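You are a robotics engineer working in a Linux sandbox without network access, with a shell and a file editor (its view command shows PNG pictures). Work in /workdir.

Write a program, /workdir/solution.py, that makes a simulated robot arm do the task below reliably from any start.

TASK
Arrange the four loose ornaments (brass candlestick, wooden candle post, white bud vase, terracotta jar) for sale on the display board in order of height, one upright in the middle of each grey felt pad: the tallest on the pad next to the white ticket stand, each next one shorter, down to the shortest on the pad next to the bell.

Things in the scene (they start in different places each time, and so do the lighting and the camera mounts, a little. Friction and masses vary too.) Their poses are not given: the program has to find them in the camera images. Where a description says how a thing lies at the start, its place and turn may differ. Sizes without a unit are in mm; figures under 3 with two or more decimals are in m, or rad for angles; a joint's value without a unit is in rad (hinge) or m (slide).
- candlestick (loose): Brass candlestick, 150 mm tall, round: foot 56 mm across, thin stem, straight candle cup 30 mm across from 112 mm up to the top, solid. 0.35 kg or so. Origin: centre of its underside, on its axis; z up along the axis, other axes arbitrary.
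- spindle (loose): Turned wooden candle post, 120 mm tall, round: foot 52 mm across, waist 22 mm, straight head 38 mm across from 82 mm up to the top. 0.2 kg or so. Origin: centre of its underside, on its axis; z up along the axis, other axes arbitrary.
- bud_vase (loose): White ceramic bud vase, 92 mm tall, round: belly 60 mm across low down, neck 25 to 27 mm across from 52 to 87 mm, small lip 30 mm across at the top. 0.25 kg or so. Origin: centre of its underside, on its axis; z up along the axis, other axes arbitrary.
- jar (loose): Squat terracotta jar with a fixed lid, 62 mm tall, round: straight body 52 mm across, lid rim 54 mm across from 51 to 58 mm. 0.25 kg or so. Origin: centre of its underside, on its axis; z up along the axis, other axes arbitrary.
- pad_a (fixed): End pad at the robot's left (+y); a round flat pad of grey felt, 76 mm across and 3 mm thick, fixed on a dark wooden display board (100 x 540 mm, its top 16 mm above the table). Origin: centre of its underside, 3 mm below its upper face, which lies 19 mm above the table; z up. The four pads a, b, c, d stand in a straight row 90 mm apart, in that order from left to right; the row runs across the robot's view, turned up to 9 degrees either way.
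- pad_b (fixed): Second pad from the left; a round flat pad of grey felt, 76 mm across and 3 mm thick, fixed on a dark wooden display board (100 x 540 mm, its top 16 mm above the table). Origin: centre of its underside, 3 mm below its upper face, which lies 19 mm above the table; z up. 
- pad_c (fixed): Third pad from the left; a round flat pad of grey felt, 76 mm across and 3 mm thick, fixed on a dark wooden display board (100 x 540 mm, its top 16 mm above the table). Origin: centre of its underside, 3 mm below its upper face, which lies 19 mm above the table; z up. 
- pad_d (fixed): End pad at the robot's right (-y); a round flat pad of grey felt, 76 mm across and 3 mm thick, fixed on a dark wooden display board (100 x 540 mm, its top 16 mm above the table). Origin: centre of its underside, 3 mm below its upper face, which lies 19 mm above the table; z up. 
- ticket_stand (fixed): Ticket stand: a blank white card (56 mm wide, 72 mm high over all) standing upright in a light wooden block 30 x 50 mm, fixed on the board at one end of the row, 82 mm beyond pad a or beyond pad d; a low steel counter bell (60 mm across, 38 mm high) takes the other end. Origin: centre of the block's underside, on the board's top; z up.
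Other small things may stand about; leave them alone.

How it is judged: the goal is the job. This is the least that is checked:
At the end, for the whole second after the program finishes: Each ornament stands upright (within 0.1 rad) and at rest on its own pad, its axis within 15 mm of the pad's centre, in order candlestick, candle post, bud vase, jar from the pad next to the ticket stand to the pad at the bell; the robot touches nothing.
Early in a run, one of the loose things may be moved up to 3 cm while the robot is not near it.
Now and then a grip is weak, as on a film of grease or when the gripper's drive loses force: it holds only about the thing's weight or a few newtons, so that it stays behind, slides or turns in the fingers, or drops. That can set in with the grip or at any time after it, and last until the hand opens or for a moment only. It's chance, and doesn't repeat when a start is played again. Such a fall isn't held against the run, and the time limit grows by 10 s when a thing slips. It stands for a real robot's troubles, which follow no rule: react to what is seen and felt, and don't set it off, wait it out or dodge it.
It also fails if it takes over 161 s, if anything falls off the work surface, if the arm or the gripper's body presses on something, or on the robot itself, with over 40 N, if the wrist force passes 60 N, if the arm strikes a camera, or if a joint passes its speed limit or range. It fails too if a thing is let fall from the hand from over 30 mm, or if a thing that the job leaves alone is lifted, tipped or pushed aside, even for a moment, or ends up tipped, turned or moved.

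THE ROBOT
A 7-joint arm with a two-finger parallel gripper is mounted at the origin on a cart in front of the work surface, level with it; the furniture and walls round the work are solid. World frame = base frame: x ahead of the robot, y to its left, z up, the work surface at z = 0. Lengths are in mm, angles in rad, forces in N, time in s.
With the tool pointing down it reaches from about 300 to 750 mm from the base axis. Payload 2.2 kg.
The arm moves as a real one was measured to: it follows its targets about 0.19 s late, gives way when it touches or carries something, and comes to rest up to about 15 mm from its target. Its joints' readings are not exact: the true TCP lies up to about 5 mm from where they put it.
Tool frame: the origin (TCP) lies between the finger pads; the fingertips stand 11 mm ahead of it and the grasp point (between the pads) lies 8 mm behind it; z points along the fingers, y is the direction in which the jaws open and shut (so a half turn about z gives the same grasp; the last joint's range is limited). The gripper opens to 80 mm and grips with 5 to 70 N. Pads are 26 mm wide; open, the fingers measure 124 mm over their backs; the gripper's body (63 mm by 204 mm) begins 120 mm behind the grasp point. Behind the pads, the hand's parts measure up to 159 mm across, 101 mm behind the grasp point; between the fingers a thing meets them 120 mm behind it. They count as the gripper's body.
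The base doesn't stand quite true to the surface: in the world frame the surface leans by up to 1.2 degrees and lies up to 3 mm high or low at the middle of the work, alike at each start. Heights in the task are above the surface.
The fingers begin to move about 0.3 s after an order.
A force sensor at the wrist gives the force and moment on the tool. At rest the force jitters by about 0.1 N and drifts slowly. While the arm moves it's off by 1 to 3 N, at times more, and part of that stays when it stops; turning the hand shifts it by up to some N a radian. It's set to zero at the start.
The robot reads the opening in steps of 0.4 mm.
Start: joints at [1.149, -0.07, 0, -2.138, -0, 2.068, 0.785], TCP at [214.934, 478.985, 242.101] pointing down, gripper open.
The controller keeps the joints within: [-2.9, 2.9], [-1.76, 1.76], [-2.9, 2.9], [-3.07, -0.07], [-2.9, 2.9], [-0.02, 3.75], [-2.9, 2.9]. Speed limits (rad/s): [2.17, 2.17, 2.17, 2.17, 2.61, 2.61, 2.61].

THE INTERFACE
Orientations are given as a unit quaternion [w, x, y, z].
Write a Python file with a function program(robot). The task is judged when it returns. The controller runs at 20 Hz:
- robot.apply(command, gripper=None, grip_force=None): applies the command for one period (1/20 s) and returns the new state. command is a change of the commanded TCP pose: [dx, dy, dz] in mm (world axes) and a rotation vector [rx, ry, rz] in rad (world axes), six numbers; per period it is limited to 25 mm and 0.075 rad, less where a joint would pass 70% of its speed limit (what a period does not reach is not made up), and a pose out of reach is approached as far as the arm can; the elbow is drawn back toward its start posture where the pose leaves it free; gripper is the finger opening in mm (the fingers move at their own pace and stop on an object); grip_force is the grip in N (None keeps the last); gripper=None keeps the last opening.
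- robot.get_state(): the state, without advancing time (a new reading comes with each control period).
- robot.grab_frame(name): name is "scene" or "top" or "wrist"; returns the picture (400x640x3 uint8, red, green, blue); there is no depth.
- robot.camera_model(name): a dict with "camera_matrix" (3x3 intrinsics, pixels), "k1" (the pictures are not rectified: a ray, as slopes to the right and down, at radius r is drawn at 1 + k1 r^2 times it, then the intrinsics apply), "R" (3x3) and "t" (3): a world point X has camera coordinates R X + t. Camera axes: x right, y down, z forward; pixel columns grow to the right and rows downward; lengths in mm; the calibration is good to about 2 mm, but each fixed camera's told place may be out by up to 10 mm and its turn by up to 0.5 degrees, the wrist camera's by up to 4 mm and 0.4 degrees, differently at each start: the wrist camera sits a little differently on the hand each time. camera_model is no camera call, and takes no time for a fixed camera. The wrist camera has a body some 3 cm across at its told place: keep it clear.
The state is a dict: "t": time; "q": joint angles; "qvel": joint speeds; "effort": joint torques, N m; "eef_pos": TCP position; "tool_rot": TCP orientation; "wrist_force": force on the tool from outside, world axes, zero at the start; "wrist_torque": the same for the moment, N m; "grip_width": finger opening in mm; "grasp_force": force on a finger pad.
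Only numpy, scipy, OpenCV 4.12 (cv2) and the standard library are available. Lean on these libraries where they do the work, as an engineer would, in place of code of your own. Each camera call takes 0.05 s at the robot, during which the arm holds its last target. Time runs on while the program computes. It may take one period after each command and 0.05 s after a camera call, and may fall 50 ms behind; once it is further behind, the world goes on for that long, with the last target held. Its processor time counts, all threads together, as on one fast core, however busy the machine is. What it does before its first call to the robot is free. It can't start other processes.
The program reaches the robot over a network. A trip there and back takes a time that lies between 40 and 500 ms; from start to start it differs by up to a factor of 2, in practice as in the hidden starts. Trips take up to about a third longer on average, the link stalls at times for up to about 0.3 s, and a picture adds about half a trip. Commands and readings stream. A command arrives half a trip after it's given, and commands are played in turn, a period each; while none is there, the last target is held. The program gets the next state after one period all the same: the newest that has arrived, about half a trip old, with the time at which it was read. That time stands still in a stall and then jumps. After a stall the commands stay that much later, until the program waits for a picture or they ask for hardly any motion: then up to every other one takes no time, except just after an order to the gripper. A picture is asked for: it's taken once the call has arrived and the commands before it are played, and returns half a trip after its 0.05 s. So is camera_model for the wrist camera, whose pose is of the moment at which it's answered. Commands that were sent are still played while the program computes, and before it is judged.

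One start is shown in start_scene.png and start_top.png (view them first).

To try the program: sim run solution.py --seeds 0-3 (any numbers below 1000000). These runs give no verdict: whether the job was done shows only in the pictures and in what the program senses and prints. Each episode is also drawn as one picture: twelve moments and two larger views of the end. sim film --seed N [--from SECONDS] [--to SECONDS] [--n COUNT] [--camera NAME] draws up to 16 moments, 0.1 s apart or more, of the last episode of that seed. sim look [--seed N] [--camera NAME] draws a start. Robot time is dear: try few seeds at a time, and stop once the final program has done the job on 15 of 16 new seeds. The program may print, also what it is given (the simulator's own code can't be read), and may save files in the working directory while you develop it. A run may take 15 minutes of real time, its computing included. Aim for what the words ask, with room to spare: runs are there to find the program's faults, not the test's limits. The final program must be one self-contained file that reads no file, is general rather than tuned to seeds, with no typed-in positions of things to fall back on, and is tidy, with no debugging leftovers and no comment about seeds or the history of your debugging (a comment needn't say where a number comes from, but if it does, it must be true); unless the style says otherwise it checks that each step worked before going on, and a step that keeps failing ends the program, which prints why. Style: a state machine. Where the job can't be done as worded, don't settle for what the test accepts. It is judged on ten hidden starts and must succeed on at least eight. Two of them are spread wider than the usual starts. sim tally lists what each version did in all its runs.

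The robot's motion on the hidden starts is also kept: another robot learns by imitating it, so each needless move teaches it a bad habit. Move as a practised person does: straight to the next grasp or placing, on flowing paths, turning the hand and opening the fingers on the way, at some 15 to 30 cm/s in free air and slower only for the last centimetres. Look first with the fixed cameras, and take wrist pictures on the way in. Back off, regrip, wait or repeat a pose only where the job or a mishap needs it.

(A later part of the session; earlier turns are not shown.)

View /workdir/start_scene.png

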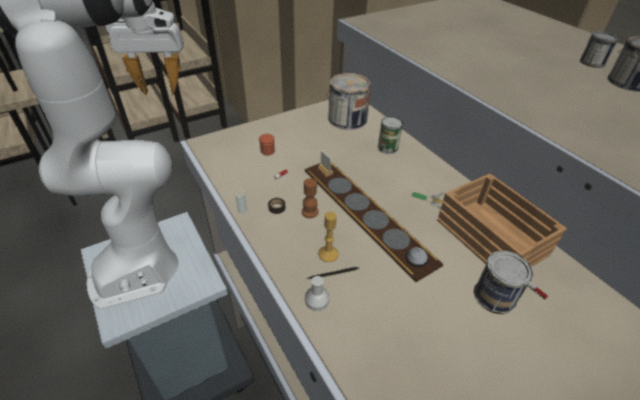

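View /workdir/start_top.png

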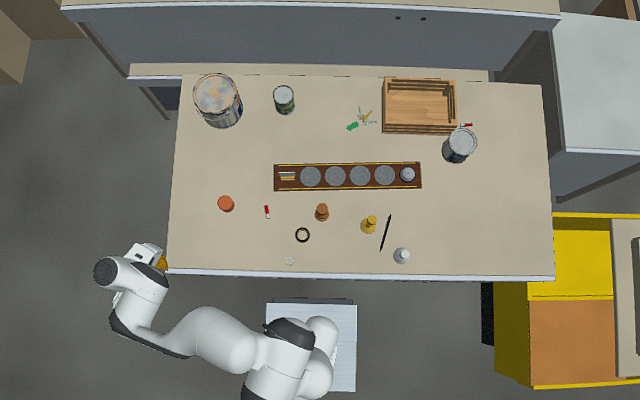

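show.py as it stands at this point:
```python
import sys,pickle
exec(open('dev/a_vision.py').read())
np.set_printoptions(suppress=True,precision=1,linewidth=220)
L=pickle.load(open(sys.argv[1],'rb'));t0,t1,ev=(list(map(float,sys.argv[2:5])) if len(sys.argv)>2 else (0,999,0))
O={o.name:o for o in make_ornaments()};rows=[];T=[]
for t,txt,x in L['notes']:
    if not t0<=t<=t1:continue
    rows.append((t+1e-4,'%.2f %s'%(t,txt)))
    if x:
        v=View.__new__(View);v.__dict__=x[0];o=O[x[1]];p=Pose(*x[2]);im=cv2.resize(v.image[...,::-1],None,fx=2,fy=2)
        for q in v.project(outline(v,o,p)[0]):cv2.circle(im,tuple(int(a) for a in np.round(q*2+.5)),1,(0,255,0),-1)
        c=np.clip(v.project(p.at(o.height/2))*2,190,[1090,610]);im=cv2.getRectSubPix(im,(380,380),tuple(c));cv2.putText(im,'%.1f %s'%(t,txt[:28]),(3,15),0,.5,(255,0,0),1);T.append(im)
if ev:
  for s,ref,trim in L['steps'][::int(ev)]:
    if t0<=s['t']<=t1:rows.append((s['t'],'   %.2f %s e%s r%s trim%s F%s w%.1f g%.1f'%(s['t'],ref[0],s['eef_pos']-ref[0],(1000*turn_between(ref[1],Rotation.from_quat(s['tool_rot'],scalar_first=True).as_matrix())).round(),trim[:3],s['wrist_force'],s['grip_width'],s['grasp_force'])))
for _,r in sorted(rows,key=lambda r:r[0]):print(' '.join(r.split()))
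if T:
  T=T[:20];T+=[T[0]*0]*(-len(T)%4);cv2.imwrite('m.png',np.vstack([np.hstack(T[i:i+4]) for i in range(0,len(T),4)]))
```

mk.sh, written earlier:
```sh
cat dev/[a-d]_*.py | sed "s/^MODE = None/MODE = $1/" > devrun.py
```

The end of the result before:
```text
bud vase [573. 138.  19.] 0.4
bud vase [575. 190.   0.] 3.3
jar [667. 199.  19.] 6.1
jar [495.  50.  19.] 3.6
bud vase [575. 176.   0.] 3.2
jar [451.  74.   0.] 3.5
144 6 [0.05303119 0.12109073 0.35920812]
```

```bash
cd /workdir; sh mk.sh "'drop'"; sim run devrun.py --seeds 7-8 | tee out_d.txt; sh mk.sh "'topple'"; sim run devrun.py --seeds 9,11 | tee out_t.txt
```

```text
seed 7: ran (105.19 s, 0.79 s of it while the program computed)
  peaks (forces smoothed over 0.04 s; joint_speed as a share of its limit): {'wrist_N': 11.1, 'joint_speed': 0.61}
  printed:
      (test: drop at step 13)
    7.4 s: candlestick: slipped out of the fingers
    29.9 s: candlestick: 2.0 mm from the middle of its pad
      (test: drop at step 20)
    35.6 s: jar: slipped out of the fingers
    45.0 s: jar: 1.4 mm from the middle of its pad
      (test: drop at step 17)
    50.5 s: candle post: slipped out of the fingers
    72.2 s: candle post: 2.9 mm from the middle of its pad
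      (test: drop at step 11)
    78.4 s: bud vase: slipped out of the fingers
    102.1 s: bud vase: 4.5 mm from the middle of its pad
    103.6 s: all four ornaments stand on their pads
    trip 0.220 /workdir/data/r_9212559380.pkl
seed 8: ran (111.04 s, 1.0 s of it while the program computed)
  peaks (forces smoothed over 0.04 s; joint_speed as a share of its limit): {'wrist_N': 11.15, 'joint_speed': 0.55}
  printed:
      (test: drop at step 18)
    8.1 s: candlestick: slipped out of the fingers
    9.4 s: candlestick: 12.5 mm from the middle of its pad
    16.9 s: candlestick: 2.3 mm from the middle of its pad
      (test: drop at step 11)
    22.3 s: candle post: slipped out of the fingers
    44.7 s: candle post: 13.7 mm from the middle of its pad
    44.7 s: candle post: not seen standing in the middle of its pad
    46.2 s: candle post: 14.3 mm from the middle of its pad
    52.9 s: candle post: 4.8 mm from the middle of its pad
      (test: drop at step 23)
    60.0 s: bud vase: slipped out of the fingers
    83.2 s: bud vase: 2.0 mm from the middle of its pad
      (test: drop at step 11)
    88.9 s: jar: slipped out of the fingers
    108.0 s: jar: 3.4 mm from the middle of its pad
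    109.5 s: all four ornaments stand on their pads
    trip 0.183 /workdir/data/r_9263690358.pkl
seed 7 drawn, picture: /workdir/pics/film_38_7.png
seed 8 drawn, picture: /workdir/pics/film_38_8.png
2 run
seed 9: ran (94.04 s, 0.78 s of it while the program computed)
  peaks (forces smoothed over 0.04 s; joint_speed as a share of its limit): {'wrist_N': 9.51, 'joint_speed': 0.69}
  printed:
      (test: topple candlestick toward 3.3)
    8.8 s: candlestick: slipped out of the fingers
    32.0 s: candlestick: 4.4 mm from the middle of its pad
    41.8 s: bud vase: 5.7 mm from the middle of its pad
      (test: topple candle post toward 0.5)
    48.6 s: candle post: slipped out of the fingers
    72.2 s: candle post: 2.3 mm from the middle of its pad
    80.8 s: jar: 2.8 mm from the middle of its pad
    82.3 s: bud vase: not seen on its pad at the end
    83.8 s: bud vase: 23.8 mm from the middle of its pad
    91.0 s: bud vase: 4.3 mm from the middle of its pad
    92.5 s: all four ornaments stand on their pads
    trip 0.192 /workdir/data/r_9528741954.pkl
seed 11: ran (108.17 s, 0.87 s of it while the program computed)
  peaks (forces smoothed over 0.04 s; joint_speed as a share of its limit): {'wrist_N': 7.14, 'joint_speed': 0.67}
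  printed:
      (test: topple candle post toward 4.0)
    8.7 s: candle post: slipped out of the fingers
    30.1 s: candle post: 4.2 mm from the middle of its pad
      (test: topple candlestick toward 2.4)
    37.2 s: candlestick: slipped out of the fingers
    58.5 s: candlestick: 3.2 mm from the middle of its pad
      (test: topple jar toward 5.1)
    65.8 s: jar: slipped out of the fingers
    89.3 s: jar: 4.6 mm from the middle of its pad
      (test: topple bud vase toward 5.4)
    96.0 s: bud vase: slipped out of the fingers
    105.3 s: bud vase: 2.5 mm from the middle of its pad
    106.6 s: all four ornaments stand on their pads
    trip 0.142 /workdir/data/r_9578999666.pkl
seed 9 drawn, picture: /workdir/pics/film_40_9.png
seed 11 drawn, picture: /workdir/pics/film_40_11.png
2 run
```

```bash
cd /workdir; python3 show.py data/r_9263690358.pkl 41.5 45 2;python3 show.py data/r_9263690358.pkl 37 47 0 | grep -v ==; cp m.png m1.png; python3 show.py data/r_9263690358.pkl 89 104 0| grep -v ==; cp m.png m2.png; python3 show.py data/r_9578999666.pkl 66 85 0| grep -v ==; cp m.png m3.png; python3 show.py data/r_9528741954.pkl 39 84 0 | grep -E '==|vase|released'; python3 -c "
import cv2,numpy as np,pickle
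cv2.imwrite('m.png',np.vstack([cv2.imread(f) for f in('m1.png','m2.png','m3.png')]))
L=pickle.load(open('data/r_9528741954.pkl','rb'));T={}
for t,x,v in L['notes']:
  if v and 39<t<83:T[t]=cv2.putText(v[0]['image'][...,::-1].copy(),'%.1f'%t,(5,25),0,1,(0,0,255),2)
T=list(T.values())[:12];T+=[T[0]*0]*(-len(T)%3);cv2.imwrite('m2.png',np.vstack([np.hstack(T[i:i+3]) for i in range(0,len(T),3)]))"
```

View /workdir/m.png

View /workdir/m2.png

```text
41.52 [671. 4. 176.9] e[-119.1 31. -7.7] r[ 5. -28. 281.] trim[ 4.4 0.1 -0.8] F[-0.3 0.4 -2. ] w34.9 g45.0
41.62 [677.2 2.4 174.2] e[-102.3 26.2 -3.3] r[ 8. -25. 206.] trim[ 4.4 0.1 -0.8] F[ 1. 0.6 -0.6] w34.9 g45.0
41.72 [677.5 2.4 166.4] e[-79.3 20.2 6.6] r[ 10. -23. 136.] trim[ 4.4 0.1 -0.8] F[-0.1 0.7 -1.1] w34.9 g45.0
41.82 [677.5 2.4 158.5] e[-56.3 14.4 16.5] r[ 12. -20. 79.] trim[ 4.4 0.1 -0.8] F[ 0.3 0.1 -1.7] w34.9 g45.0
41.82 == set_down candle post
42.28 load 0.96 Pose(base=([-2.85, 0. , 96.55]), axis=([ 0.02, -0. , -1. ])) Pose(base=([-8.69, -1.71, 98.06]), axis=([ 0.08, 0.01, -1. ]))
42.28 board Board(centre=([677.01, -43.83, 25.52]), angle=(0.12330292508678511))
42.40 [679. 1. 150.8] e[-4. 5.1 -0.5] r[16. 5. 8.] trim[ 4.6 -0.2 -0.9] F[-0.2 1.1 -1.9] w34.9 g45.0
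42.50 [680.3 -0.1 140.1] e[-5.3 6.8 9.5] r[15. 6. 8.] trim[ 4.9 -0.7 -0.9] F[ 0.1 0.3 -2. ] w34.9 g45.0
42.59 [680.3 -0.1 133.5] e[-4.5 7. 16.9] r[15. 4. 8.] trim[ 5.2 -1.3 -0.9] F[ 0.1 0.6 -1.5] w34.9 g45.0
42.70 [680.3 -0.1 129.6] e[-4.4 5.8 20.5] r[13. 5. 6.] trim[ 5.6 -2. -0.9] F[ 0.7 0.6 -0.5] w34.9 g45.0
42.79 [680.3 -0.1 126.9] e[-5. 3.5 19.4] r[9. 9. 4.] trim[ 6. -2.6 -0.9] F[-0.6 0.5 -0.8] w34.9 g45.0
42.88 [680.3 -0.1 124.4] e[-4.2 1.3 15.2] r[ 5. 10. 1.] trim[ 6.6 -3. -0.9] F[-0.3 0.4 -1.5] w34.9 g45.0
43.00 [680.3 -0.1 122. ] e[-2.9 -0.7 8.2] r[ 2. 11. -1.] trim[ 7.1 -3.1 -0.9] F[-0.2 0.8 -1.8] w34.9 g45.0
43.10 [680.3 -0.1 119.5] e[-2.1 -1.6 4.4] r[-0. 12. -2.] trim[ 7.5 -3. -0.9] F[ 0.5 0.5 -2.1] w34.9 g45.0
43.20 [680.3 -0.1 117. ] e[-1.2 -1.8 3.4] r[-2. 11. -2.] trim[ 7.8 -2.9 -0.9] F[-0.1 0.6 -1.2] w34.9 g45.0
43.30 [680.3 -0.1 114.5] e[-0. -1.6 4. ] r[-3. 8. -2.] trim[ 8. -2.6 -0.9] F[ 0.2 0.3 -1.8] w34.9 g45.0
43.40 [680.3 -0.1 112. ] e[ 1.2 -1.1 5.3] r[-3. 5. -1.] trim[ 8. -2.4 -0.9] F[-0.2 0.1 -1.9] w34.9 g45.0
43.50 [680.3 -0.1 109.6] e[ 2.4 -0.4 6.3] r[-4. 2. 1.] trim[ 7.8 -2.3 -0.9] F[-0.4 0.1 -1.9] w34.9 g45.0
43.58 [680.3 -0.1 107.1] e[3.2 0.1 7.2] r[-5. -0. 1.] trim[ 7.5 -2.2 -0.9] F[ 0. 1. -1.9] w34.9 g45.0
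43.68 [680.3 -0.1 104.6] e[3.4 0.3 7.2] r[-5. -1. 2.] trim[ 7. -2.2 -0.9] F[-0.4 0.4 -1.5] w34.9 g45.0
43.80 [680.3 -0.1 102.1] e[4. 0.5 9.4] r[-6. -4. 3.] trim[ 6.5 -2.3 -0.9] F[-0.9 0.9 2.8] w34.9 g45.0
43.80 == release candle post
43.90 [680.3 -0.1 111.5] e[ 3.9 0.5 -0.1] r[-7. -3. 3.] trim[ 5.9 -2.3 -0.9] F[-1.1 1.2 4.2] w34.9 g45.0
44.00 [680.3 -0.1 111.5] e[ 4. 0.5 -0.2] r[-7. -4. 3.] trim[ 5.3 -2.4 -0.9] F[-1.7 1.4 6. ] w34.9 g45.0
44.09 [680.3 -0.1 111.5] e[ 4. 0.5 -0.2] r[-8. -4. 3.] trim[ 4.7 -2.5 -0.9] F[-1.7 1.8 7.6] w34.9 g45.0
44.20 [680.3 -0.1 111.5] e[ 4. 0.2 -0.1] r[-9. -4. 3.] trim[ 4.1 -2.5 -0.9] F[-0.6 1.8 2.3] w34.9 g45.0
44.30 [680.3 -0.1 111.5] e[ 4. -0.3 -0.1] r[-9. -4. 2.] trim[ 3.5 -2.5 -0.9] F[0.1 1.6 2.4] w34.9 g45.0
44.70 released 0.96 Pose(base=([687.17, -0.12, 18.39]), axis=([-0. , 0.02, 1. ]))
44.70 board Board(centre=([679.49, -42.16, 27. ]), angle=(0.12754532439499103))
44.70 == search candle post
44.75 [680.3 -0.1 113.8] e[ 0.3 -4.4 -6.1] r[-10. 4. -5.] trim[ 3.1 -2.4 -0.7] F[0.2 0.7 0.4] w61.9 g0.0
44.85 [680.3 -0.1 120.5] e[ 0.2 -4.2 -12.9] r[-10. 5. -5.] trim[ 2.9 -1.9 -0.3] F[-0.2 0.5 0.2] w61.9 g0.0
44.93 [680.3 -0.1 136. ] e[ 0.2 -4. -28.4] r[-10. 5. -5.] trim[ 2.8 -1.4 0.2] F[-0.1 0.3 0.5] w61.9 g0.0
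38.12 track candle post 0.91 0.99 Pose(base=([434.63, 61.73, -5.87]), axis=([0. , 0.03, 1. ]))
42.28 load 0.96 Pose(base=([-2.85, 0. , 96.55]), axis=([ 0.02, -0. , -1. ])) Pose(base=([-8.69, -1.71, 98.06]), axis=([ 0.08, 0.01, -1. ]))
42.28 board Board(centre=([677.01, -43.83, 25.52]), angle=(0.12330292508678511))
44.70 released 0.96 Pose(base=([687.17, -0.12, 18.39]), axis=([-0. , 0.02, 1. ]))
44.70 board Board(centre=([679.49, -42.16, 27. ]), angle=(0.12754532439499103))
46.20 spot 0.69 0.85 Pose(base=([689.02, -3.65, 25.41]), axis=([0.02, 0.02, 1. ])) [(0.85), (0.85), (0.39), (0.33), (0.36)]
46.20 released 0.95 Pose(base=([688.63, -3.76, 16.23]), axis=([-0. , 0.02, 1. ]))
46.20 board Board(centre=([679.9 , -46. , 25.96]), angle=(0.11849043694087977))
91.20 spot 0.91 0.98 Pose(base=([ 555.73, -252.91, 24.12]), axis=([0.83, 0.56, 0.01])) [(0.93), (0.49), (0.26), (0.98), (0.46)]
93.23 track jar 0.95 1.00 Pose(base=([ 557.09, -252.75, 26.14]), axis=([0.82, 0.55, 0.12]))
97.98 load 0.97 Pose(base=([-32.74, -0. , 16.29]), axis=([ 0.81, 0. , -0.59])) Pose(base=([-33.13, -0.88, 15.02]), axis=([ 0.82, 0. , -0.57]))
102.38 track jar 0.95 0.96 Pose(base=([ 557.42, -313.38, 0.53]), axis=([0.03, 0.04, 1. ]))
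69.39 spot 0.86 0.96 Pose(base=([ 431.98, -276.76, 21.14]), axis=([ 0.42, -0.9 , 0.07])) [(0.94), (0.49), (0.55), (0.96), (0.59)]
71.93 track jar 0.94 1.00 Pose(base=([ 427.87, -277.22, 22.86]), axis=([ 0.41, -0.9 , 0.1 ]))
77.69 load 1.00 Pose(base=([-24.16, -0. , 22.51]), axis=([ 0.7 , 0. , -0.72])) Pose(base=([-24.26, -0.43, 19.83]), axis=([ 0.7 , 0. , -0.72]))
82.12 track jar 0.94 0.98 Pose(base=([ 432.46, -354.73, 1.53]), axis=([0.04, 0.02, 1. ]))
39.03 == set_down bud vase
40.92 == release bud vase
41.82 released 0.98 Pose(base=([633.21, 47.99, 15.89]), axis=([-0.02, 0.02, 1. ]))
41.82 == choose bud vase
41.82 == approach candle post
43.47 == grasp candle post
45.73 == carry candle post
48.83 == search candle post
51.00 == approach candle post
53.58 == grasp candle post
55.99 == stand_up candle post
62.68 == approach candle post
65.18 == grasp candle post
67.56 == carry candle post
69.30 == set_down candle post
71.08 == release candle post
72.17 released 0.90 Pose(base=([638.78, -39.71, 13.24]), axis=([0.06, 0.01, 1. ]))
72.17 == choose candle post
72.17 == approach jar
73.97 == grasp jar
76.02 == carry jar
78.32 == set_down jar
79.92 == release jar
80.83 released 0.97 Pose(base=([623.93, 142.54, 18.14]), axis=([0., 0., 1.]))
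80.83 == choose jar
80.83 == finish jar
82.26 final bud vase 0.17 0.26 [3.38 8.46 2.54]
82.26 == search bud vase
83.77 released 0.97 Pose(base=([630.81, 25.53, 15.54]), axis=([-0.02, 0.02, 1. ]))
83.77 == approach bud vase
```

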